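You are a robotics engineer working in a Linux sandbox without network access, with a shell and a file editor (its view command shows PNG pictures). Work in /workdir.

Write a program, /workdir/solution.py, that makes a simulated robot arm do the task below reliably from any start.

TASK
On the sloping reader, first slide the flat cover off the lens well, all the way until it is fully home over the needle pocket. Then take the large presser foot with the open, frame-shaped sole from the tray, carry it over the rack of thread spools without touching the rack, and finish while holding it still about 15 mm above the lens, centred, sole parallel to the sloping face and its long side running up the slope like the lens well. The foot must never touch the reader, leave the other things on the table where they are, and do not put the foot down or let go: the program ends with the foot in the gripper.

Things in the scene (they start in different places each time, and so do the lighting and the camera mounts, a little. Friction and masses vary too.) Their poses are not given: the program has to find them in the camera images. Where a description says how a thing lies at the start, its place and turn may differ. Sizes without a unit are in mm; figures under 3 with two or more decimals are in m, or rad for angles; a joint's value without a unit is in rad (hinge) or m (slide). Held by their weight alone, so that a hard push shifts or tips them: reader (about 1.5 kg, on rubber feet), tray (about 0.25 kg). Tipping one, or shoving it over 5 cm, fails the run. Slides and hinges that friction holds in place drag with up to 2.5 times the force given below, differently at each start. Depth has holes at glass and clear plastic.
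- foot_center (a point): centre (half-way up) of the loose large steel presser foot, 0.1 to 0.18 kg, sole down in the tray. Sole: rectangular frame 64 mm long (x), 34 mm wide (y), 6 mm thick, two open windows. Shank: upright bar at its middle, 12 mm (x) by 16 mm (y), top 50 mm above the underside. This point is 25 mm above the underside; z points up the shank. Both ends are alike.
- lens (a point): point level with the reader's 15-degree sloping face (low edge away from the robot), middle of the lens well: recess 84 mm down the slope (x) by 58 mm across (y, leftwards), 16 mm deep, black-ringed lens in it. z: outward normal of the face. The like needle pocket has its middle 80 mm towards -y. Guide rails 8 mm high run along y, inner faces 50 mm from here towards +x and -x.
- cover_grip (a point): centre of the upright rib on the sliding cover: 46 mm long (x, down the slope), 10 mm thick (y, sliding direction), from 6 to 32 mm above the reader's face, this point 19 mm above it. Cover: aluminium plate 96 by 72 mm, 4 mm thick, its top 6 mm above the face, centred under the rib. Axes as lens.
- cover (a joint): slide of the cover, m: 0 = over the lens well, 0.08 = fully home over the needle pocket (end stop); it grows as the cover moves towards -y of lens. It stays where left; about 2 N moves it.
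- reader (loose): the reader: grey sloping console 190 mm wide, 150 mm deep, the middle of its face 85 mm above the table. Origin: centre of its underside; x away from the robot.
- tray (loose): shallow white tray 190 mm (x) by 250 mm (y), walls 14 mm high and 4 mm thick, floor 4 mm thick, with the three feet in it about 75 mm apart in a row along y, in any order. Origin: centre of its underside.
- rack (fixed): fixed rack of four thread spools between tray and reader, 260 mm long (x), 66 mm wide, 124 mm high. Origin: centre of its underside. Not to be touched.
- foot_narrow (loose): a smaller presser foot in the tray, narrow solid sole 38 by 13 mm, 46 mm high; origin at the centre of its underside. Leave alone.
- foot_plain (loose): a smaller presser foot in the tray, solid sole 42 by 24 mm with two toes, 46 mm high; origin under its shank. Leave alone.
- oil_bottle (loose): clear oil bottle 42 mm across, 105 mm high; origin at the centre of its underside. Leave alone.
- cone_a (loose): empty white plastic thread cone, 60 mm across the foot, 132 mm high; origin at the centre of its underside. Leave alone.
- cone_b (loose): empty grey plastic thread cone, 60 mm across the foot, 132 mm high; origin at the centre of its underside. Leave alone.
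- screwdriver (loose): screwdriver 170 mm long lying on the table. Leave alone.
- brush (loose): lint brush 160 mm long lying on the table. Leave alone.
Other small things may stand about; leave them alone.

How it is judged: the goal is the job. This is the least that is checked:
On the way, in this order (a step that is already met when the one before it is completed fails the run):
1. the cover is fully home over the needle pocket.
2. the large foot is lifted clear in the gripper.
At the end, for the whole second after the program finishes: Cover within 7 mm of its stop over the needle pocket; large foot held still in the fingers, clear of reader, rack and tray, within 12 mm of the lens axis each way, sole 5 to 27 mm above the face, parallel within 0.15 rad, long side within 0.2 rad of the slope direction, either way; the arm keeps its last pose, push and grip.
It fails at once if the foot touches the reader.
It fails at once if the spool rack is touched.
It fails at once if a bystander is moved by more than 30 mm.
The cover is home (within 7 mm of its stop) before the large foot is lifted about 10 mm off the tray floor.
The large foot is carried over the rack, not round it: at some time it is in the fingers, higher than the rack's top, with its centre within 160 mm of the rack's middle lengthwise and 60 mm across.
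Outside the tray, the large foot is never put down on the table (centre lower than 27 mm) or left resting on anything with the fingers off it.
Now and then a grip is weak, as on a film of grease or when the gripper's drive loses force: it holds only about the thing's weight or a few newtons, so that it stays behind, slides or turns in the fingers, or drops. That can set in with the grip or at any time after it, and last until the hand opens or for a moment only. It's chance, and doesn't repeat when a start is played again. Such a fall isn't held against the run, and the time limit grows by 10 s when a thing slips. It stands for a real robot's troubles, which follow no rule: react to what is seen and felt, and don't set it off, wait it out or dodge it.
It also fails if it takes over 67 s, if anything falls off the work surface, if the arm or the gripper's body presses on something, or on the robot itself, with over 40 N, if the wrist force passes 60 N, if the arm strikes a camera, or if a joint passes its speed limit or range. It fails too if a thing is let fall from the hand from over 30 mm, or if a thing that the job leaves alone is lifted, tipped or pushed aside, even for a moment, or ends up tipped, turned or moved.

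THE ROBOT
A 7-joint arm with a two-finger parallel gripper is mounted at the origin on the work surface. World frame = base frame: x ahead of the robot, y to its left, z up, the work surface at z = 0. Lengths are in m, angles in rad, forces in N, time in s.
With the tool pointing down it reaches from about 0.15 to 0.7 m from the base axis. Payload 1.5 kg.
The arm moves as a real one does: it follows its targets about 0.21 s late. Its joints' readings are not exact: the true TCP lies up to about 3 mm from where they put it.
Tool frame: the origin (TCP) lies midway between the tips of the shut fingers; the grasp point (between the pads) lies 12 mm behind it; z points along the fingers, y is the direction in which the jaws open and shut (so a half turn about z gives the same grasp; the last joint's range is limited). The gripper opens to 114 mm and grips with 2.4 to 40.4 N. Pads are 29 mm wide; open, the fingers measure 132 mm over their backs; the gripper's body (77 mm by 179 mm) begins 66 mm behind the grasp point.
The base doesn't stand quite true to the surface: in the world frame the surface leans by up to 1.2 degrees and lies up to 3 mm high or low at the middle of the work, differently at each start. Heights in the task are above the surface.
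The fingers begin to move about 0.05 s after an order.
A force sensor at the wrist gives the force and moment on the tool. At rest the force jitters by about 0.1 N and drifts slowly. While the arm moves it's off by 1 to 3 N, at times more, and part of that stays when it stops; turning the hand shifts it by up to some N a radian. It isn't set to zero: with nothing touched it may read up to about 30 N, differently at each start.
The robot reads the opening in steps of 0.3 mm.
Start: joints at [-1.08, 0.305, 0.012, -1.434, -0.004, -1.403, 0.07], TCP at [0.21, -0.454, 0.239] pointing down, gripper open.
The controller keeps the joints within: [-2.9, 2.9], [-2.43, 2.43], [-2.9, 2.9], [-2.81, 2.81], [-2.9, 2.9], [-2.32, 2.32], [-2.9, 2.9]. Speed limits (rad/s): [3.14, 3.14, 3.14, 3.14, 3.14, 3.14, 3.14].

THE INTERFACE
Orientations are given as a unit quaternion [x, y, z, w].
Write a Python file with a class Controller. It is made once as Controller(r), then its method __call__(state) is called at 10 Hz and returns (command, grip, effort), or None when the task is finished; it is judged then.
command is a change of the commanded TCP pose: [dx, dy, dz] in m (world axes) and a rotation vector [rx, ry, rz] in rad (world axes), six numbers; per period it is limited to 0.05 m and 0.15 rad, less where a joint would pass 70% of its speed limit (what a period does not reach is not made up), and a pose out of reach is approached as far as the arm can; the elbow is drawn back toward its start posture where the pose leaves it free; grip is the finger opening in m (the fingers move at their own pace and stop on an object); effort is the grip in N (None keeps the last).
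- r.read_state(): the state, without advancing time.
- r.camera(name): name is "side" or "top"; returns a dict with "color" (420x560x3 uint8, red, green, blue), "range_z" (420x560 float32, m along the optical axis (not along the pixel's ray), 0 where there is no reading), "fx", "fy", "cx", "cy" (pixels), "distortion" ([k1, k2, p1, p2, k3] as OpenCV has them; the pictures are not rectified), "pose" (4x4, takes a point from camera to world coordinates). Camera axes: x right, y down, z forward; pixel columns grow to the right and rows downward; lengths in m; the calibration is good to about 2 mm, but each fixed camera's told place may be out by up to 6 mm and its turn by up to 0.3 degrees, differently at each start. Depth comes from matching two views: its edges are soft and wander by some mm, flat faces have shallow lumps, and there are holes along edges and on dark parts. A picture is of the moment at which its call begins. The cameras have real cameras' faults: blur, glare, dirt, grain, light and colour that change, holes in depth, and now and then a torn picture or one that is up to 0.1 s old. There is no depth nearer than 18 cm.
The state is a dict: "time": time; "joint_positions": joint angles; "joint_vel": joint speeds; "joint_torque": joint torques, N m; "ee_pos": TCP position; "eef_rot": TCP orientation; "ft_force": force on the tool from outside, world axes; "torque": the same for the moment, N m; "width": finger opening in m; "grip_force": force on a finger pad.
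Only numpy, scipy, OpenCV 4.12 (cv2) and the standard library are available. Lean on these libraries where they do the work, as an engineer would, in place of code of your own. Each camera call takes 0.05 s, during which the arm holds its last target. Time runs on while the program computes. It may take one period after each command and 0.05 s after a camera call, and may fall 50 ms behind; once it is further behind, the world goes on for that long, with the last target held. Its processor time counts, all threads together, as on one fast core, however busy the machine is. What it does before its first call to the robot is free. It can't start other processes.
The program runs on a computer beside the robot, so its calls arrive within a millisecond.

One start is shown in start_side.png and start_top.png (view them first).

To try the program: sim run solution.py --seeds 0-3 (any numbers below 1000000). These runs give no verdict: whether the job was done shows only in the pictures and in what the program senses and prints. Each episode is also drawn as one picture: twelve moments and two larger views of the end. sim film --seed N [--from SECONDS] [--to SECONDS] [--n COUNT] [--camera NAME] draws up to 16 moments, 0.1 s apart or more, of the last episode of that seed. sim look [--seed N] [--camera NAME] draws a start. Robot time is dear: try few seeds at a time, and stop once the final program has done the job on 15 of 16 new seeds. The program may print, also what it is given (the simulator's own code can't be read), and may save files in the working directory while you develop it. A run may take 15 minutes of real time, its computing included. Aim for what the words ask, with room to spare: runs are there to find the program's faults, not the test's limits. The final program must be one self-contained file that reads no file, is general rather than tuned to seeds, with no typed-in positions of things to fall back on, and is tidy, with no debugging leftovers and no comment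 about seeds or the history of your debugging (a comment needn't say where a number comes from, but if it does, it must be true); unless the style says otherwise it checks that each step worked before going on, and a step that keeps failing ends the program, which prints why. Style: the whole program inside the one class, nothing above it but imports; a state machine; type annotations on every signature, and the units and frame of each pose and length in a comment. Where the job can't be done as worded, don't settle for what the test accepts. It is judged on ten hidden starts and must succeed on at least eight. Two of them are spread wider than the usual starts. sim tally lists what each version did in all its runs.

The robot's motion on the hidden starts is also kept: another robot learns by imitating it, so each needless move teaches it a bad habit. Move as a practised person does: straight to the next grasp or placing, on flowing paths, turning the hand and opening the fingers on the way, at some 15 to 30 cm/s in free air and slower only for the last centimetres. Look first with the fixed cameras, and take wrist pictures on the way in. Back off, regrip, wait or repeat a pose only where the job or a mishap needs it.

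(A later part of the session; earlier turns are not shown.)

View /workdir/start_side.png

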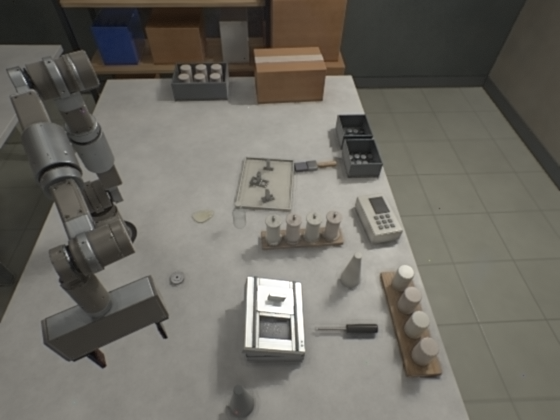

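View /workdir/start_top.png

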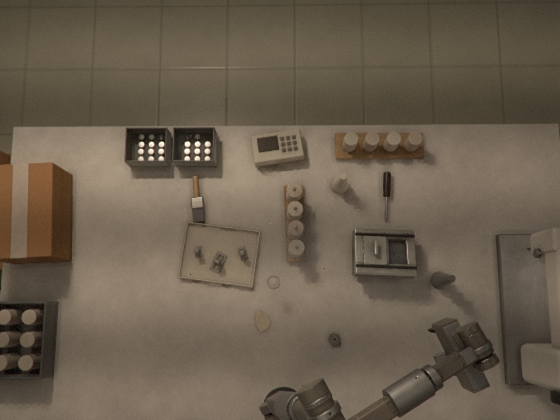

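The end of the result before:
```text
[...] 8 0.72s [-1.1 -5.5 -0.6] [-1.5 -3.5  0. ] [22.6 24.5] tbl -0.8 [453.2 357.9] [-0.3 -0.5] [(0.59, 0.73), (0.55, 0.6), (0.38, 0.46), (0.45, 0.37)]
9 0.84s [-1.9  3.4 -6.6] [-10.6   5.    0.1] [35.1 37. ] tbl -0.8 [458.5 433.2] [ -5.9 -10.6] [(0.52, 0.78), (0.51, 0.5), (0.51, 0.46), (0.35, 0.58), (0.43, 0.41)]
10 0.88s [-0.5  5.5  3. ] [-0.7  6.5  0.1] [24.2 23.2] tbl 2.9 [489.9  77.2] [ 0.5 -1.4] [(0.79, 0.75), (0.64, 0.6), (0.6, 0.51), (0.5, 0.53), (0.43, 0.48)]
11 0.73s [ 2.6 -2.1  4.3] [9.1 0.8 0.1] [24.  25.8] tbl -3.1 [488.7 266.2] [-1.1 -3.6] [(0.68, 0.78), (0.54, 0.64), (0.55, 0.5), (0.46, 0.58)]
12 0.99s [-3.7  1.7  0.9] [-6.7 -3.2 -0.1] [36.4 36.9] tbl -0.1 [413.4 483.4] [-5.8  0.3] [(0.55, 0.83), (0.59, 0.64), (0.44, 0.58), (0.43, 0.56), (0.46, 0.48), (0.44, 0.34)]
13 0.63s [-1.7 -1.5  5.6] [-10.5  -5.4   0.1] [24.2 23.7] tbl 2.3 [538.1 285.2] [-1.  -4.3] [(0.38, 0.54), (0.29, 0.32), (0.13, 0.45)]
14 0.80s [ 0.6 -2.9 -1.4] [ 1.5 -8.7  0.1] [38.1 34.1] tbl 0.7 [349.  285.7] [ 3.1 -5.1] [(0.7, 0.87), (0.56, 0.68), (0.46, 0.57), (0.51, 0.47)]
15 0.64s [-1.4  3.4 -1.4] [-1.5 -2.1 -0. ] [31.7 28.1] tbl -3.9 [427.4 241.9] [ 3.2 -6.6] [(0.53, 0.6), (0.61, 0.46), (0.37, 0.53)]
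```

```bash
cd /workdir; mkdir -p logs; cat > dev/tail.py <<'E'


Base = Controller
import pickle, os, time as _t
class Controller(Base):
    def __init__(s, r):
        s.L = {'ticks': [], 'shots': [], 'snaps': {}}
        class Spy:
            def camera(_, n):
                st = r.read_state(); c = r.camera(n)
                s.L['shots'].append((s.state, n, st, c)); return c
            def read_state(_): return r.read_state()
        Base.__init__(s, Spy())
    def snap(s, tag):
        s.L['snaps'][tag] = (s.r.read_state(), [s.r.camera('side') for _ in range(2)], [s.r.camera('top') for _ in range(1)])
    def __call__(s, st):
        try:
            out = Base.__call__(s, st)
        except Exception:
            import traceback; traceback.print_exc(); out = None
        s.L['ticks'].append((s.state, st, s.command.copy(), s.opening))
        if out is None:
            s.L['vars'] = {k: v for k, v in s.__dict__.items() if k not in ('L', 'r', 'rays') and not callable(v)}
            tag = '%d_%d' % (os.getpid(), _t.time_ns() % 10**9)
            pickle.dump(s.L, open('/workdir/logs/%s.pkl' % tag, 'wb'))
            print('LOG', tag, s.state, round(st['time'], 1))
        return out
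E
cat > dev/run.sh <<'E'
#!/bin/bash
# usage: run.sh seeds [extra]
cd /workdir; cat solution.py dev/tail.py $2 > dev/prog.py
sim run dev/prog.py --seeds $1 | tee dev/last.log
python3 - <<'P'
import re,os
t=open('dev/last.log').read()
for blk in re.split(r'(?m)^seed ',t)[1:]:
    m=re.search(r'LOG (\S+)',blk)
    if m: os.rename(f'logs/{m[1]}.pkl','logs/r%03d.pkl'%int(blk.split(':')[0]))
P
E
chmod +x dev/run.sh; dev/run.sh 0
cat > dev/log.py <<'E'
import sys,pickle,numpy as np
from scipy.spatial.transform import Rotation as Ro
np.set_printoptions(precision=1,suppress=True,linewidth=220,floatmode='fixed',sign=' ')
L=pickle.load(open('logs/r%03d.pkl'%int(sys.argv[1]),'rb'));f0=L['ticks'][0][1]['ft_force']
for s,st,c,o in L['ticks']:
    if len(sys.argv)>2 and s not in sys.argv[2:]: continue
    print('%5.2f %-10s'%(st['time'],s),st['ee_pos']*1e3,(c[:3,3]-st['ee_pos'])*1e3,'%4.1f'%np.degrees((Ro.from_matrix(c[:3,:3])*Ro.from_quat(st['eef_rot']).inv()).magnitude()),st['ft_force']-f0,'w%.1f g%.1f v%.2f q7 %.2f'%(st['width']*1e3,st['grip_force'],abs(st['joint_vel']).max(),st['joint_positions'][6]))
E
python3 dev/log.py 0
```

```text
seed 0: ran (21.45 s, 0.35 s of it while the program computed)
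  peaks (forces smoothed over 0.04 s; joint_speed as a share of its limit): {'wrist_N': 15.68, 'joint_speed': 0.62}
  printed:
    LOG 8092_69413640 done 20.0
seed 0 drawn, picture: /workdir/pics/film_19_0.png
1 run
 0.00 reach_rib  [ 212.6 -451.5  236.5] [ 1.4  1.7 -0.4]  0.4 [ 0.0  0.0  0.0] w114.2 g0.0 v0.01 q7 0.07
 0.80 reach_rib  [ 212.7 -451.5  236.5] [ 7.0  8.2 -2.1]  2.1 [-0.2  0.1  0.0] w111.9 g0.0 v0.00 q7 0.07
 0.90 reach_rib  [ 212.5 -451.6  237.0] [14.9 17.4 -4.9]  4.4 [-0.2 -0.2 -0.2] w102.0 g0.0 v0.03 q7 0.07
 1.00 reach_rib  [ 212.3 -450.4  237.3] [27.1 30.3 -8.7]  7.5 [ 0.1 -0.1 -0.2] w90.8 g0.0 v0.10 q7 0.06
 1.10 reach_rib  [ 214.5 -445.5  236.1] [ 39.6  42.8 -11.8] 10.7 [-0.9 -0.4 -0.1] w79.6 g0.0 v0.17 q7 0.05
 1.20 reach_rib  [ 224.3 -435.3  233.6] [ 45.9  51.6 -14.1] 12.9 [-0.2  0.4 -0.3] w68.4 g0.0 v0.25 q7 0.04
 1.30 reach_rib  [ 239.4 -420.5  230.1] [ 47.0  55.9 -15.4] 13.9 [-1.9 -0.3 -0.1] w56.9 g0.0 v0.31 q7 0.02
 1.40 reach_rib  [ 255.2 -403.1  226.1] [ 47.4  57.5 -16.2] 14.3 [-1.2  1.2 -0.5] w51.0 g0.0 v0.33 q7 -0.01
 1.50 reach_rib  [ 271.1 -384.8  221.7] [ 47.6  58.1 -16.5] 14.5 [-1.4  0.9 -0.1] w50.0 g0.0 v0.34 q7 -0.04
 1.60 reach_rib  [ 286.9 -366.0  217.1] [ 48.0  58.4 -16.7] 14.6 [-2.2  0.8  0.4] w50.0 g0.0 v0.35 q7 -0.06
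 1.70 reach_rib  [ 302.8 -347.0  212.4] [ 48.2  58.4 -16.8] 14.7 [-2.6 -0.0 -0.1] w50.0 g0.0 v0.36 q7 -0.09
 1.80 reach_rib  [ 318.8 -328.0  207.7] [ 48.4  58.4 -16.9] 14.7 [-3.8  0.3 -0.3] w50.0 g0.0 v0.36 q7 -0.12
 1.90 reach_rib  [ 334.7 -308.9  203.0] [ 48.7  58.3 -16.9] 14.7 [-3.1 -0.7  0.0] w50.0 g0.0 v0.37 q7 -0.14
 2.00 reach_rib  [ 350.7 -289.8  198.3] [ 48.9  58.2 -17.0] 14.7 [-3.7 -1.0  0.1] w50.0 g0.0 v0.37 q7 -0.17
 2.10 reach_rib  [ 366.5 -270.7  194.8] [ 49.1  58.1 -18.3] 14.7 [-4.5 -0.9  0.7] w50.0 g0.0 v0.38 q7 -0.19
 2.20 reach_rib  [ 382.4 -251.6  191.3] [ 49.4  58.0 -19.5] 14.7 [-5.8 -1.7  0.2] w50.0 g0.0 v0.38 q7 -0.22
 2.30 reach_rib  [ 398.3 -232.5  186.8] [ 48.1  56.2 -24.0] 15.1 [-5.1 -0.6  0.7] w50.0 g0.0 v0.38 q7 -0.24
 2.40 reach_rib  [ 413.9 -213.3  181.6] [ 37.6  43.3 -35.3] 11.0 [-5.2 -2.1 -0.6] w50.0 g0.0 v0.37 q7 -0.27
 2.50 reach_rib  [ 428.6 -194.6  174.6] [ 23.2  25.1 -42.3]  6.1 [-6.1 -1.8 -0.2] w50.0 g0.0 v0.35 q7 -0.30
 2.60 reach_rib  [ 441.2 -181.0  165.0] [ 10.5  11.6 -40.5]  2.6 [-5.6 -2.6  0.4] w50.0 g0.0 v0.27 q7 -0.32
 2.70 reach_rib  [ 446.9 -173.5  151.5] [  4.8   4.2 -33.6]  1.0 [-5.6 -1.8 -0.9] w50.0 g0.0 v0.29 q7 -0.33
 2.80 reach_rib  [ 449.0 -170.5  139.5] [  2.6   1.4 -29.3]  0.5 [-5.2 -2.5 -0.8] w50.0 g0.0 v0.24 q7 -0.33
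 2.90 reach_rib  [ 449.1 -170.9  129.7] [  2.5   1.8 -26.2]  0.5 [-5.6 -3.1  0.2] w50.0 g0.0 v0.21 q7 -0.33
 3.00 reach_rib  [ 449.1 -171.4  121.2] [  2.6   2.3 -19.9]  0.4 [-6.3 -3.6  0.2] w50.0 g0.0 v0.20 q7 -0.33
 3.10 reach_rib  [ 448.8 -171.8  113.5] [  2.8   2.8 -12.2]  0.4 [-5.6 -2.2  0.0] w50.0 g0.0 v0.16 q7 -0.33
 3.20 reach_rib  [ 448.6 -171.8  108.1] [ 3.0  2.8 -6.8]  0.4 [-6.1 -3.0 -0.2] w50.0 g0.0 v0.10 q7 -0.33
 3.30 reach_rib  [ 448.6 -171.7  105.3] [ 3.0  2.7 -4.0]  0.4 [-5.9 -2.8 -0.2] w50.0 g0.0 v0.10 q7 -0.33
 3.40 reach_rib  [ 448.7 -171.7  104.1] [ 3.0  2.7 -2.8]  0.5 [-6.0 -2.8  0.1] w50.0 g0.0 v0.09 q7 -0.34
 3.50 reach_rib  [ 448.3 -171.5  103.4] [ 3.3  2.5 -2.1]  0.4 [-5.9 -2.5 -0.0] w50.0 g0.0 v0.09 q7 -0.34
 3.60 reach_rib  [ 447.8 -171.2  102.9] [ 3.9  2.2 -1.6]  0.4 [-6.1 -2.6 -0.2] w50.0 g0.0 v0.08 q7 -0.34
 3.70 reach_rib  [ 447.2 -171.0  102.4] [ 4.5  2.0 -1.1]  0.4 [-6.0 -2.8  0.0] w50.0 g0.0 v0.08 q7 -0.35
 3.80 reach_rib  [ 446.9 -170.9  102.2] [ 4.7  1.9 -0.9]  0.4 [-5.9 -2.7 -0.0] w50.0 g0.0 v0.08 q7 -0.35
 3.90 reach_rib  [ 447.6 -171.1  102.6] [ 4.0  2.1 -1.3]  0.4 [-5.9 -2.9 -0.2] w50.0 g0.0 v0.07 q7 -0.35
 4.00 reach_rib  [ 448.1 -171.2  102.9] [ 3.6  2.2 -1.6]  0.4 [-6.2 -2.5 -0.1] w50.0 g0.0 v0.07 q7 -0.35
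 4.10 reach_rib  [ 448.4 -171.3  103.1] [ 3.3  2.3 -1.8]  0.4 [-6.0 -2.7 -0.0] w50.0 g0.0 v0.07 q7 -0.36
 4.20 reach_rib  [ 448.5 -171.4  103.2] [ 3.1  2.3 -1.9]  0.4 [-5.9 -2.6  0.1] w50.0 g0.0 v0.07 q7 -0.36
 4.30 reach_rib  [ 448.6 -171.4  103.3] [ 3.0  2.4 -2.0]  0.4 [-5.9 -2.6  0.0] w50.0 g0.0 v0.06 q7 -0.36
 4.40 reach_rib  [ 448.7 -171.4  103.3] [ 3.0  2.4 -2.0]  0.4 [-6.1 -2.6  0.0] w50.0 g0.0 v0.06 q7 -0.36
 4.50 grip_rib   [ 448.7 -171.4  103.3] [ 3.0  2.4 -2.0]  0.4 [-5.9 -2.6 -0.0] w50.0 g0.0 v0.06 q7 -0.37
 4.60 grip_rib   [ 448.7 -171.4  103.3] [ 2.9  2.4 -2.0]  0.4 [-5.9 -2.6 -0.1] w47.7 g0.0 v0.06 q7 -0.37
 4.70 grip_rib   [ 448.7 -171.5  103.3] [ 2.9  2.4 -2.0]  0.5 [-6.0 -2.5 -0.0] w37.8 g0.0 v0.06 q7 -0.37
 4.80 grip_rib   [ 448.8 -171.4  103.3] [ 2.9  2.4 -2.0]  0.5 [-5.9 -2.6 -0.1] w26.6 g0.0 v0.05 q7 -0.37
 4.90 grip_rib   [ 448.8 -171.5  103.3] [ 2.9  2.4 -2.0]  0.5 [-5.9 -2.6 -0.1] w15.5 g0.0 v0.05 q7 -0.37
 5.00 grip_rib   [ 448.5 -169.5  103.3] [ 3.1  0.4 -2.0]  0.2 [-5.6 -1.0  0.5] w10.2 g7.9 v0.15 q7 -0.38
 5.10 grip_rib   [ 448.5 -169.5  103.3] [ 3.1  0.4 -2.0]  0.2 [-5.7 -0.7  0.4] w10.2 g8.0 v0.05 q7 -0.38
 5.20 grip_rib   [ 448.5 -169.5  103.3] [ 3.1  0.5 -2.0]  0.2 [-5.6 -0.3  0.4] w10.2 g8.0 v0.05 q7 -0.38
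 5.30 grip_rib   [ 448.5 -169.5  103.3] [ 3.1  0.5 -2.0]  0.2 [-5.6  0.4  0.9] w10.2 g8.0 v0.04 q7 -0.38
 5.40 slide      [ 448.5 -169.5  103.3] [ 3.4 -2.0 -2.0]  0.2 [-6.0  1.1  1.3] w10.2 g8.0 v0.04 q7 -0.38
 5.65 slide      [ 448.6 -170.4  103.3] [ 4.2 -8.6 -2.1]  0.3 [-6.3  1.7  1.8] w10.2 g8.0 v0.02 q7 -0.39
 5.75 slide      [ 448.8 -171.6  103.3] [  5.0 -15.8  -2.3]  0.3 [-6.2  1.6  1.9] w10.2 g8.0 v0.05 q7 -0.39
 5.85 slide      [ 449.2 -174.8  103.2] [  5.6 -21.3  -2.3]  0.3 [-7.3  1.9  2.6] w10.2 g8.0 v0.11 q7 -0.40
 5.95 slide      [ 449.9 -181.3  103.2] [  5.8 -23.4  -2.4]  0.3 [-6.8  1.9  3.1] w10.2 g8.0 v0.15 q7 -0.41
 6.05 slide      [ 450.8 -189.4  103.1] [  5.9 -24.0  -2.4]  0.4 [-7.4  1.9  3.0] w10.2 g8.0 v0.16 q7 -0.43
 6.15 slide      [ 451.8 -198.0  103.0] [  5.9 -23.9  -2.4]  0.4 [-7.5  2.0  3.2] w10.2 g8.0 v0.17 q7 -0.44
 6.25 slide      [ 452.8 -206.7  102.9] [  5.4 -20.0  -2.4]  0.4 [-7.8  1.7  3.1] w10.2 g8.0 v0.16 q7 -0.46
 6.35 slide      [ 453.8 -215.4  102.8] [  4.6 -12.7  -2.4]  0.5 [-7.4  1.6  3.5] w10.2 g8.0 v0.15 q7 -0.47
 6.45 slide      [ 454.6 -222.7  102.7] [ 3.9 -6.3 -2.3]  0.5 [-6.9  1.7  2.9] w10.2 g8.0 v0.11 q7 -0.49
 6.55 slide      [ 455.2 -227.2  102.6] [ 3.4 -2.7 -2.2]  0.5 [-7.2  1.2  2.9] w10.2 g8.0 v0.07 q7 -0.50
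 6.65 slide      [ 455.4 -229.6  102.6] [ 3.3 -1.3 -2.2]  0.5 [-6.6  1.5  3.0] w10.2 g8.0 v0.04 q7 -0.50
 6.75 slide      [ 455.6 -231.0  102.6] [ 3.2 -0.8 -2.2]  0.5 [-6.8  1.7  3.3] w10.2 g8.0 v0.03 q7 -0.50
 6.85 slide      [ 455.7 -232.1  102.6] [ 3.2 -0.6 -2.2]  0.5 [-6.6  1.6  3.5] w10.2 g8.0 v0.03 q7 -0.51
 6.95 slide      [ 455.8 -233.1  102.5] [ 3.2 -0.5 -2.2]  0.5 [-7.0  1.7  3.6] w10.2 g8.0 v0.02 q7 -0.51
 7.05 slide      [ 455.9 -233.6  102.5] [ 3.3 -1.0 -2.2]  0.4 [-7.1  2.2  4.1] w10.2 g8.0 v0.03 q7 -0.51
 7.15 slide      [ 455.9 -233.6  102.5] [ 3.4 -1.9 -2.2]  0.3 [-7.6  3.4  4.9] w10.2 g8.0 v0.02 q7 -0.51
 7.25 slide      [ 455.9 -233.6  102.5] [ 3.5 -2.9 -2.2]  0.3 [-8.0  4.2  5.4] w10.2 g8.0 v0.02 q7 -0.52
 7.35 slide      [ 455.9 -233.6  102.5] [ 3.6 -3.8 -2.2]  0.2 [-8.1  5.1  6.3] w10.2 g8.0 v0.02 q7 -0.52
 7.45 slide      [ 455.9 -233.6  102.5] [ 3.7 -4.7 -2.2]  0.2 [-8.6  5.7  6.9] w10.2 g8.0 v0.02 q7 -0.52
 7.55 slide      [ 455.9 -233.6  102.5] [ 3.8 -5.9 -2.2]  0.3 [-8.9  6.5  7.5] w10.2 g8.0 v0.02 q7 -0.52
 7.65 slide      [ 455.9 -233.6  102.4] [ 3.9 -6.8 -2.2]  0.3 [-9.4  7.2  8.1] w10.2 g8.0 v0.02 q7 -0.52
 7.75 slide      [ 455.9 -233.6  102.4] [ 4.0 -7.7 -2.2]  0.4 [-9.8  8.2  8.6] w10.2 g8.0 v0.03 q7 -0.53
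 7.85 slide      [ 455.9 -233.7  102.4] [ 4.1 -8.6 -2.2]  0.5 [-10.1   9.0   9.4] w10.2 g8.0 v0.02 q7 -0.53
 7.95 slide      [ 456.3 -234.7  102.4] [ 3.8 -8.5 -2.2]  0.5 [-9.9  8.2  8.7] w10.2 g8.0 v0.04 q7 -0.53
 8.05 slide      [ 457.1 -237.4  102.4] [ 3.2 -6.6 -2.2]  0.3 [-8.2  6.6  6.5] w10.2 g8.0 v0.03 q7 -0.53
 8.15 release    [ 457.2 -237.8  102.4] [ 3.0 -6.2 -2.2]  0.3 [-8.9  7.6  7.9] w10.2 g8.0 v0.02 q7 -0.53
 8.25 release    [ 457.4 -239.3  102.4] [ 2.8 -4.7 -2.2]  0.3 [-8.5  5.5  7.1] w12.5 g4.6 v0.05 q7 -0.53
 8.35 release    [ 457.9 -244.1  102.4] [ 2.4  0.1 -2.2]  0.4 [-6.9  0.4  3.4] w22.4 g2.0 v0.06 q7 -0.53
 8.45 reach_foot [ 458.3 -249.4  102.4] [ 2.0  5.4  0.3]  1.0 [-6.3 -2.6  0.4] w33.6 g0.1 v0.09 q7 -0.53
 8.55 reach_foot [ 456.8 -251.7  102.1] [ 3.5  7.5  9.3]  1.1 [-6.0 -2.9 -0.3] w42.4 g0.0 v0.08 q7 -0.54
 8.65 reach_foot [ 454.9 -251.2  102.5] [  5.5   6.8  22.6]  0.9 [-6.0 -3.3 -0.5] w43.8 g0.0 v0.09 q7 -0.54
 8.75 reach_foot [ 455.0 -250.2  104.8] [  8.7   5.1  38.3]  0.8 [-5.5 -2.5 -0.8] w44.1 g0.0 v0.13 q7 -0.54
 8.85 reach_foot [ 456.3 -249.4  113.5] [ 17.3   2.7  43.2]  2.2 [-6.5 -2.5 -1.2] w44.1 g0.0 v0.30 q7 -0.54
 8.95 reach_foot [ 458.2 -248.0  127.4] [30.0 -0.8 35.8]  8.1 [-7.0 -2.7 -0.6] w44.1 g0.0 v0.44 q7 -0.54
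 9.05 reach_foot [ 462.7 -248.7  141.9] [46.4 -3.1 22.6] 14.1 [-7.1 -3.6  0.4] w44.1 g0.0 v0.42 q7 -0.54
 9.15 reach_foot [ 473.1 -249.8  156.0] [57.2 -4.9  8.3] 17.4 [-6.4 -3.0  1.1] w44.1 g0.0 v0.55 q7 -0.58
 9.25 reach_foot [ 488.7 -251.0  164.0] [62.6 -6.6  0.3] 18.7 [-6.5 -3.2  0.5] w44.1 g0.0 v0.74 q7 -0.65
 9.35 reach_foot [ 506.9 -253.6  167.4] [66.7 -7.2 -3.3] 19.5 [-6.4 -4.0  0.0] w44.1 g0.0 v0.81 q7 -0.72
 9.45 reach_foot [ 526.9 -256.2  168.7] [67.7 -7.6 -4.7] 19.7 [-6.6 -4.4  0.9] w44.1 g0.0 v0.85 q7 -0.81
 9.55 reach_foot [ 548.0 -259.1  169.2] [68.9 -7.9 -5.4] 19.9 [-6.3 -5.1 -0.6] w44.1 g0.0 v0.89 q7 -0.89
 9.65 reach_foot [ 569.5 -261.9  169.4] [68.4 -8.0 -5.7] 19.7 [-5.7 -6.6  0.2] w44.1 g0.0 v0.92 q7 -0.98
 9.75 reach_foot [ 591.4 -264.8  169.6] [67.5 -8.0 -5.9] 19.3 [-6.7 -6.9  0.0] w44.1 g0.0 v0.95 q7 -1.08
 9.85 reach_foot [ 613.0 -268.7  169.7] [68.1 -7.2 -6.3] 19.4 [-6.8 -7.2  0.5] w44.1 g0.0 v1.03 q7 -1.17
 9.95 reach_foot [ 634.4 -272.5  170.0] [65.4 -6.0 -9.1] 19.3 [-6.9 -7.0 -0.7] w44.1 g0.0 v1.21 q7 -1.27
10.05 reach_foot [ 656.9 -276.1  170.7] [ 58.5  -4.6 -15.3] 19.1 [-6.2 -7.0 -0.5] w44.1 g0.0 v1.48 q7 -1.37
10.15 reach_foot [ 679.3 -279.8  170.9] [ 49.2  -2.6 -24.9] 19.1 [-5.7 -7.4 -1.1] w44.1 g0.0 v1.77 q7 -1.49
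10.25 reach_foot [ 701.3 -282.9  170.0] [ 37.5  -0.7 -38.5] 13.2 [ -4.7 -10.2   0.9] w44.1 g0.0 v1.58 q7 -1.60
10.35 reach_foot [ 713.0 -277.1  162.9] [ 32.4  -7.1 -53.5]  8.1 [-3.6 -8.8 -0.2] w44.1 g0.0 v1.77 q7 -1.69
10.45 reach_foot [ 717.8 -277.9  151.6] [ 28.8  -6.1 -65.9]  5.7 [-4.9 -9.0  0.1] w44.1 g0.0 v1.59 q7 -1.73
10.55 reach_foot [ 721.8 -280.3  136.2] [ 24.8  -3.5 -68.0]  4.9 [ -4.3 -10.1   0.8] w44.1 g0.0 v0.66 q7 -1.74
10.65 reach_foot [ 725.8 -284.6  117.9] [ 20.7   1.0 -62.3]  4.7 [ -4.2 -10.8   1.0] w44.1 g0.0 v0.81 q7 -1.72
10.75 reach_foot [ 729.3 -285.8   96.4] [ 17.2   2.3 -48.2]  4.5 [ -3.8 -10.9   0.1] w44.1 g0.0 v0.76 q7 -1.69
10.85 reach_foot [ 728.4 -286.2   77.5] [ 18.1   2.8 -35.5]  4.5 [ -5.1 -10.5  -1.3] w44.1 g0.0 v0.53 q7 -1.67
10.95 reach_foot [ 727.6 -287.0   63.7] [ 18.9   3.7 -29.2]  4.6 [ -4.0 -10.3  -0.3] w44.1 g0.0 v0.33 q7 -1.66
11.05 reach_foot [ 727.1 -286.8   54.0] [ 19.3   3.6 -25.8]  4.6 [-3.9 -9.6  0.0] w44.1 g0.0 v0.30 q7 -1.66
11.15 reach_foot [ 727.3 -285.6   46.1] [ 19.1   2.5 -25.4]  4.5 [-5.1 -9.8 -0.4] w44.1 g0.0 v0.27 q7 -1.65
11.25 reach_foot [ 727.7 -283.5   39.3] [ 18.7   0.4 -21.1]  4.4 [-4.7 -9.7  0.1] w44.1 g0.0 v0.26 q7 -1.65
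11.35 reach_foot [ 728.2 -281.8   33.2] [ 18.1  -1.3 -15.0]  4.3 [-4.9 -9.8 -0.2] w44.1 g0.0 v0.25 q7 -1.65
11.45 reach_foot [ 728.0 -282.2   29.0] [ 18.4  -0.8 -10.8]  4.3 [ -4.7 -10.0  -0.7] w44.1 g0.0 v0.23 q7 -1.66
11.55 reach_foot [ 727.9 -282.3   26.7] [18.5 -0.8 -8.5]  4.3 [-4.6 -9.7 -0.1] w44.1 g0.0 v0.22 q7 -1.66
11.65 reach_foot [ 727.6 -282.1   25.4] [18.8 -1.0 -7.3]  4.3 [-4.7 -9.8  2.9] w44.1 g1.3 v0.22 q7 -1.67
11.75 reach_foot [ 727.6 -282.0   25.4] [18.7 -1.1 -7.2]  4.3 [-5.0 -9.9  4.9] w44.1 g2.4 v0.19 q7 -1.67
11.85 reach_foot [ 727.7 -282.0   25.4] [18.7 -1.1 -7.2]  4.3 [-5.0 -9.9  4.3] w44.1 g2.2 v0.18 q7 -1.67
11.95 reach_foot [ 727.7 -282.0   25.5] [18.7 -1.1 -7.3]  4.3 [ -4.7 -10.0   2.8] w44.1 g1.5 v0.18 q7 -1.68
12.05 reach_foot [ 727.7 -281.8   25.5] [18.7 -1.2 -7.4]  4.5 [ -4.8 -10.0   1.1] w44.1 g0.7 v0.17 q7 -1.68
12.15 reach_foot [ 727.7 -281.6   25.6] [18.6 -1.4 -7.4]  4.5 [-4.5 -9.9  0.6] w44.1 g0.3 v0.16 q7 -1.68
12.25 reach_foot [ 727.7 -281.8   25.5] [18.6 -1.3 -7.4]  4.4 [-4.7 -9.7  1.5] w44.1 g0.8 v0.15 q7 -1.69
12.35 reach_foot [ 727.7 -281.8   25.5] [18.6 -1.2 -7.4]  4.4 [-4.8 -9.7  2.4] w44.1 g1.3 v0.14 q7 -1.69
12.45 reach_foot [ 727.8 -281.8   25.5] [18.6 -1.2 -7.3]  4.3 [-5.1 -9.6  3.6] w44.1 g1.8 v0.14 q7 -1.70
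12.55 reach_foot [ 727.8 -281.9   25.5] [18.6 -1.1 -7.3]  4.1 [-5.0 -9.5  4.6] w44.1 g2.2 v0.13 q7 -1.71
12.65 reach_foot [ 727.8 -282.0   25.5] [18.6 -1.1 -7.3]  4.0 [-5.0 -9.5  5.5] w44.1 g2.7 v0.12 q7 -1.71
12.75 reach_foot [ 727.8 -282.0   25.5] [18.5 -1.1 -7.3]  4.0 [-5.1 -9.5  5.5] w44.1 g2.8 v0.12 q7 -1.72
12.85 reach_foot [ 727.8 -281.9   25.5] [18.5 -1.1 -7.3]  4.0 [-5.1 -9.6  5.5] w44.1 g2.8 v0.11 q7 -1.72
12.95 reach_foot [ 727.8 -281.9   25.5] [18.5 -1.2 -7.3]  4.0 [-5.1 -9.7  5.4] w44.1 g2.7 v0.11 q7 -1.72
13.05 reach_foot [ 727.9 -281.8   25.5] [18.5 -1.2 -7.4]  4.0 [-5.0 -9.8  5.4] w44.1 g2.7 v0.10 q7 -1.72
13.15 reach_foot [ 727.9 -281.8   25.6] [18.5 -1.2 -7.4]  4.1 [ -4.9 -10.0   5.4] w44.1 g2.7 v0.10 q7 -1.73
13.25 reach_foot [ 727.9 -281.6   25.5] [18.5 -1.4 -7.4]  4.3 [ -5.1 -10.0   5.4] w44.1 g2.7 v0.09 q7 -1.72
13.35 reach_foot [ 727.9 -281.6   25.6] [18.5 -1.5 -7.4]  4.5 [ -5.3 -10.1   5.5] w44.1 g2.7 v0.09 q7 -1.72
13.45 reach_foot [ 727.9 -281.5   25.6] [18.4 -1.5 -7.4]  4.5 [ -5.5 -10.0   5.6] w44.1 g2.8 v0.08 q7 -1.73
13.55 reach_foot [ 727.9 -281.5   25.6] [18.4 -1.6 -7.4]  4.5 [ -5.5 -10.1   5.4] w44.1 g2.8 v0.07 q7 -1.73
13.65 reach_foot [ 727.9 -281.6   25.5] [18.4 -1.4 -7.4]  4.3 [-5.4 -9.9  5.3] w44.1 g2.8 v0.09 q7 -1.73
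13.75 reach_foot [ 727.9 -281.6   25.6] [18.4 -1.4 -7.4]  4.3 [ -5.4 -10.0   5.5] w44.1 g2.8 v0.08 q7 -1.74
13.85 reach_foot [ 727.9 -281.6   25.6] [18.4 -1.4 -7.4]  4.3 [ -5.2 -10.0   5.4] w44.1 g2.8 v0.07 q7 -1.74
13.95 reach_foot [ 728.0 -281.6   25.6] [18.4 -1.4 -7.4]  4.3 [ -5.3 -10.0   5.5] w44.1 g2.8 v0.07 q7 -1.74
14.05 reach_foot [ 728.0 -281.6   25.6] [18.4 -1.4 -7.4]  4.3 [-5.4 -9.9  5.4] w44.1 g2.8 v0.07 q7 -1.74
14.15 reach_foot [ 728.0 -281.6   25.6] [18.4 -1.4 -7.4]  4.3 [-5.3 -9.9  5.5] w44.1 g2.8 v0.06 q7 -1.74
14.25 reach_foot [ 728.0 -281.6   25.6] [18.4 -1.4 -7.4]  4.3 [ -5.3 -10.0   5.6] w44.1 g2.8 v0.06 q7 -1.75
14.35 grip_foot  [ 728.0 -281.6   25.6] [18.4 -1.5 -7.4]  4.2 [ -5.3 -10.1   5.6] w44.1 g2.8 v0.06 q7 -1.75
14.45 grip_foot  [ 729.2 -281.7   25.5] [17.2 -1.4 -7.3]  4.3 [-5.1 -9.7  4.9] w41.5 g2.6 v0.12 q7 -1.75
14.55 grip_foot  [ 731.2 -281.1   25.5] [15.2 -2.0 -7.3]  4.5 [ -3.8 -10.1   4.9] w31.9 g2.5 v0.06 q7 -1.75
14.65 grip_foot  [ 731.5 -280.2   25.5] [14.8 -2.8 -7.3]  4.4 [-3.3 -9.9  5.3] w20.7 g2.7 v0.05 q7 -1.75
14.75 grip_foot  [ 729.3 -280.2   25.7] [17.1 -2.9 -7.5]  4.4 [-4.5 -9.9  6.4] w9.5 g3.3 v0.10 q7 -1.75
14.85 grip_foot  [ 728.2 -280.2   25.7] [18.1 -2.9 -7.5]  4.3 [-4.8 -9.7  6.1] w1.3 g3.1 v0.06 q7 -1.75
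14.95 grip_foot  [ 728.4 -280.2   25.7] [18.0 -2.8 -7.5]  4.4 [-4.5 -9.7  6.3] w0.3 g3.3 v0.05 q7 -1.75
15.05 grip_foot  [ 728.4 -280.2   25.7] [18.0 -2.8 -7.5]  4.4 [-4.4 -9.7  6.5] w0.3 g3.3 v0.04 q7 -1.75
15.15 carry      [ 728.4 -280.2   25.7] [18.0 -2.9 -4.8]  4.4 [-4.6 -9.7  6.4] w0.3 g3.3 v0.04 q7 -1.75
15.40 carry      [ 728.4 -280.2   25.7] [18.0 -3.0  3.2]  4.4 [-4.5 -9.7  6.0] w0.3 g3.1 v0.02 q7 -1.75
15.50 carry      [ 728.4 -280.2   25.8] [18.1 -3.2 16.5]  4.3 [ -4.5 -10.0   3.2] w0.3 g1.7 v0.04 q7 -1.76
15.60 carry      [ 728.0 -279.8   26.5] [18.5 -3.9 34.6]  4.3 [ -3.9 -10.2  -0.9] w0.3 g0.0 v0.20 q7 -1.76
15.70 carry      [ 726.2 -279.7   34.4] [20.4 -4.3 52.2]  4.2 [-4.7 -9.7 -0.6] w0.3 g0.0 v0.34 q7 -1.76
15.80 carry      [ 726.1 -281.3   48.8] [20.1 -2.9 62.8]  4.3 [-4.5 -9.4 -0.6] w0.3 g0.0 v0.62 q7 -1.77
15.90 carry      [ 727.2 -282.8   68.4] [ 14.2   0.7  68.7]  4.2 [-4.2 -9.9 -0.8] w0.3 g0.0 v0.96 q7 -1.78
16.00 carry      [ 729.5 -282.6   90.9] [-0.1  6.0 67.8]  3.9 [ -4.8 -10.1   1.2] w0.3 g0.0 v1.20 q7 -1.79
16.10 carry      [ 727.7 -278.1  106.2] [-17.9  10.9  67.0]  4.7 [-3.9 -9.5  0.7] w0.3 g0.0 v1.08 q7 -1.79
16.20 carry      [ 720.9 -276.2  118.2] [-33.7  19.9  60.9]  5.9 [ -4.7 -10.0  -1.7] w0.3 g0.0 v0.87 q7 -1.77
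16.30 carry      [ 709.1 -273.5  137.3] [-45.4  28.7  42.7]  6.9 [ -4.2 -11.1   0.2] w0.3 g0.0 v1.17 q7 -1.75
16.40 carry      [ 691.3 -269.0  151.6] [-50.6  35.4  28.7]  7.2 [ -5.7 -11.5   0.5] w0.3 g0.0 v1.37 q7 -1.73
16.50 carry      [ 671.3 -258.7  159.5] [-53.5  36.2  21.0]  7.1 [-4.3 -9.6  0.9] w0.3 g0.0 v1.38 q7 -1.71
16.60 carry      [ 649.1 -247.2  162.9] [-54.2  36.0  17.9]  7.0 [ -4.9 -10.4   0.4] w0.3 g0.0 v1.26 q7 -1.70
16.70 carry      [ 626.2 -235.5  164.2] [-55.4  36.0  16.8]  7.1 [-5.0 -9.3  0.2] w0.3 g0.0 v1.12 q7 -1.69
16.80 carry      [ 603.1 -223.4  164.8] [-55.3  35.1  16.5]  7.0 [-3.9 -9.6  0.6] w0.3 g0.0 v1.01 q7 -1.69
16.90 carry      [ 579.3 -212.3  165.2] [-54.3  35.2  16.3]  7.0 [ -3.2 -10.0   0.5] w0.3 g0.0 v0.92 q7 -1.69
17.00 carry      [ 555.4 -201.8  165.7] [-53.4  35.9  16.1]  7.2 [ -4.5 -10.4   0.5] w0.3 g0.0 v0.84 q7 -1.69
17.10 carry      [ 532.2 -190.3  166.1] [-52.2  34.6  12.6]  7.2 [-3.5 -9.9  1.5] w0.3 g0.0 v0.78 q7 -1.70
17.20 carry      [ 509.1 -179.1  166.5] [-41.1  27.2  -0.7]  6.4 [ -3.8 -10.8   0.4] w0.3 g0.0 v0.73 q7 -1.70
17.30 carry      [ 486.9 -168.3  165.6] [-23.0  16.6 -12.0]  5.5 [-5.7 -9.5  1.2] w0.3 g0.0 v0.68 q7 -1.70
17.40 carry      [ 469.1 -159.7  160.0] [ -7.3   7.8 -14.2]  4.8 [-5.3 -9.8  0.9] w0.3 g0.0 v0.58 q7 -1.71
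17.50 carry      [ 457.8 -153.6  150.5] [ 2.9  1.7 -8.5]  4.3 [-4.2 -9.0  0.6] w0.3 g0.0 v0.42 q7 -1.71
17.60 carry      [ 450.4 -152.4  141.0] [ 9.2  0.4 -2.9]  3.9 [-4.3 -9.9 -0.1] w0.3 g0.0 v0.27 q7 -1.72
17.70 carry      [ 445.6 -151.9  134.1] [13.0 -0.2  0.0]  4.1 [ -4.8 -10.1   0.7] w0.3 g0.0 v0.18 q7 -1.72
17.80 carry      [ 442.7 -151.8  129.7] [14.8 -0.4  0.6]  4.2 [ -4.0 -10.2   1.2] w0.3 g0.0 v0.14 q7 -1.72
17.90 carry      [ 440.8 -151.8  126.0] [15.7 -0.4  0.4]  4.2 [-4.0 -9.8  0.7] w0.3 g0.0 v0.12 q7 -1.72
18.00 carry      [ 439.3 -151.8  122.8] [16.1 -0.4 -0.3]  4.3 [-4.4 -9.8  0.8] w0.3 g0.0 v0.11 q7 -1.72
18.10 carry      [ 438.1 -151.9  120.0] [16.2 -0.4 -1.4]  4.3 [ -4.4 -10.3   0.9] w0.3 g0.0 v0.11 q7 -1.72
18.20 carry      [ 437.1 -152.1  117.1] [16.5 -0.3 -1.0]  4.4 [ -4.4 -10.7   0.7] w0.3 g0.0 v0.12 q7 -1.73
18.30 carry      [ 435.9 -152.1  112.9] [17.8 -0.3  3.2]  4.4 [ -3.7 -10.3   1.1] w0.3 g0.0 v0.10 q7 -1.73
18.40 carry      [ 434.8 -152.1  108.9] [18.9 -0.3  7.2]  4.4 [ -4.1 -10.0   0.9] w0.3 g0.0 v0.08 q7 -1.73
18.50 carry      [ 434.1 -152.1  106.3] [19.6 -0.3  9.7]  4.4 [ -4.3 -10.3   0.8] w0.3 g0.0 v0.08 q7 -1.73
18.60 carry      [ 433.8 -152.1  105.1] [19.8 -0.3 10.9]  4.4 [ -4.4 -10.0   1.0] w0.3 g0.0 v0.07 q7 -1.74
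18.70 carry      [ 433.5 -152.0  104.5] [20.2 -0.4 11.6]  4.4 [ -4.0 -10.2   0.9] w0.3 g0.0 v0.07 q7 -1.74
18.80 carry      [ 433.1 -151.9  104.0] [20.6 -0.5 12.0]  4.4 [-4.2 -9.9  0.8] w0.3 g0.0 v0.07 q7 -1.74
18.90 carry      [ 432.6 -151.8  103.7] [21.1 -0.6 12.3]  4.4 [ -4.0 -10.2   0.8] w0.3 g0.0 v0.06 q7 -1.74
19.00 carry      [ 432.1 -151.7  103.4] [21.5 -0.7 12.6]  4.3 [ -4.2 -10.5   0.9] w0.3 g0.0 v0.06 q7 -1.75
19.10 hold       [ 432.1 -151.7  103.4] [21.6 -0.7 12.7]  4.3 [ -4.0 -10.3   0.9] w0.3 g0.0 v0.06 q7 -1.75
19.20 hold       [ 432.6 -151.8  103.6] [21.1 -0.5 12.4]  4.4 [ -4.2 -10.2   1.0] w0.3 g0.0 v0.06 q7 -1.75
19.30 hold       [ 433.0 -151.9  103.9] [20.6 -0.5 12.2]  4.4 [ -4.3 -10.1   0.9] w0.3 g0.0 v0.05 q7 -1.75
19.40 hold       [ 433.3 -152.0  104.0] [20.4 -0.4 12.0]  4.4 [ -4.3 -10.3   0.7] w0.3 g0.0 v0.05 q7 -1.75
19.50 hold       [ 433.4 -152.0  104.1] [20.3 -0.4 12.0]  4.4 [ -4.2 -10.1   0.9] w0.3 g0.0 v0.05 q7 -1.76
19.60 hold       [ 433.5 -152.0  104.1] [20.2 -0.4 11.9]  4.4 [ -4.0 -10.1   0.9] w0.3 g0.0 v0.05 q7 -1.76
19.70 hold       [ 433.5 -152.0  104.1] [20.2 -0.3 11.9]  4.4 [ -4.1 -10.1   0.7] w0.3 g0.0 v0.04 q7 -1.76
19.80 hold       [ 433.6 -152.1  104.2] [20.1 -0.3 11.9]  4.4 [-4.1 -9.9  0.9] w0.3 g0.0 v0.04 q7 -1.76
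19.90 hold       [ 433.6 -152.1  104.1] [20.1 -0.3 11.9]  4.4 [ -4.3 -10.1   0.8] w0.3 g0.0 v0.04 q7 -1.76
20.00 done       [ 433.6 -152.1  104.2] [20.1 -0.3 11.9]  4.4 [ -4.1 -10.1   0.9] w0.3 g0.0 v0.04 q7 -1.76
```

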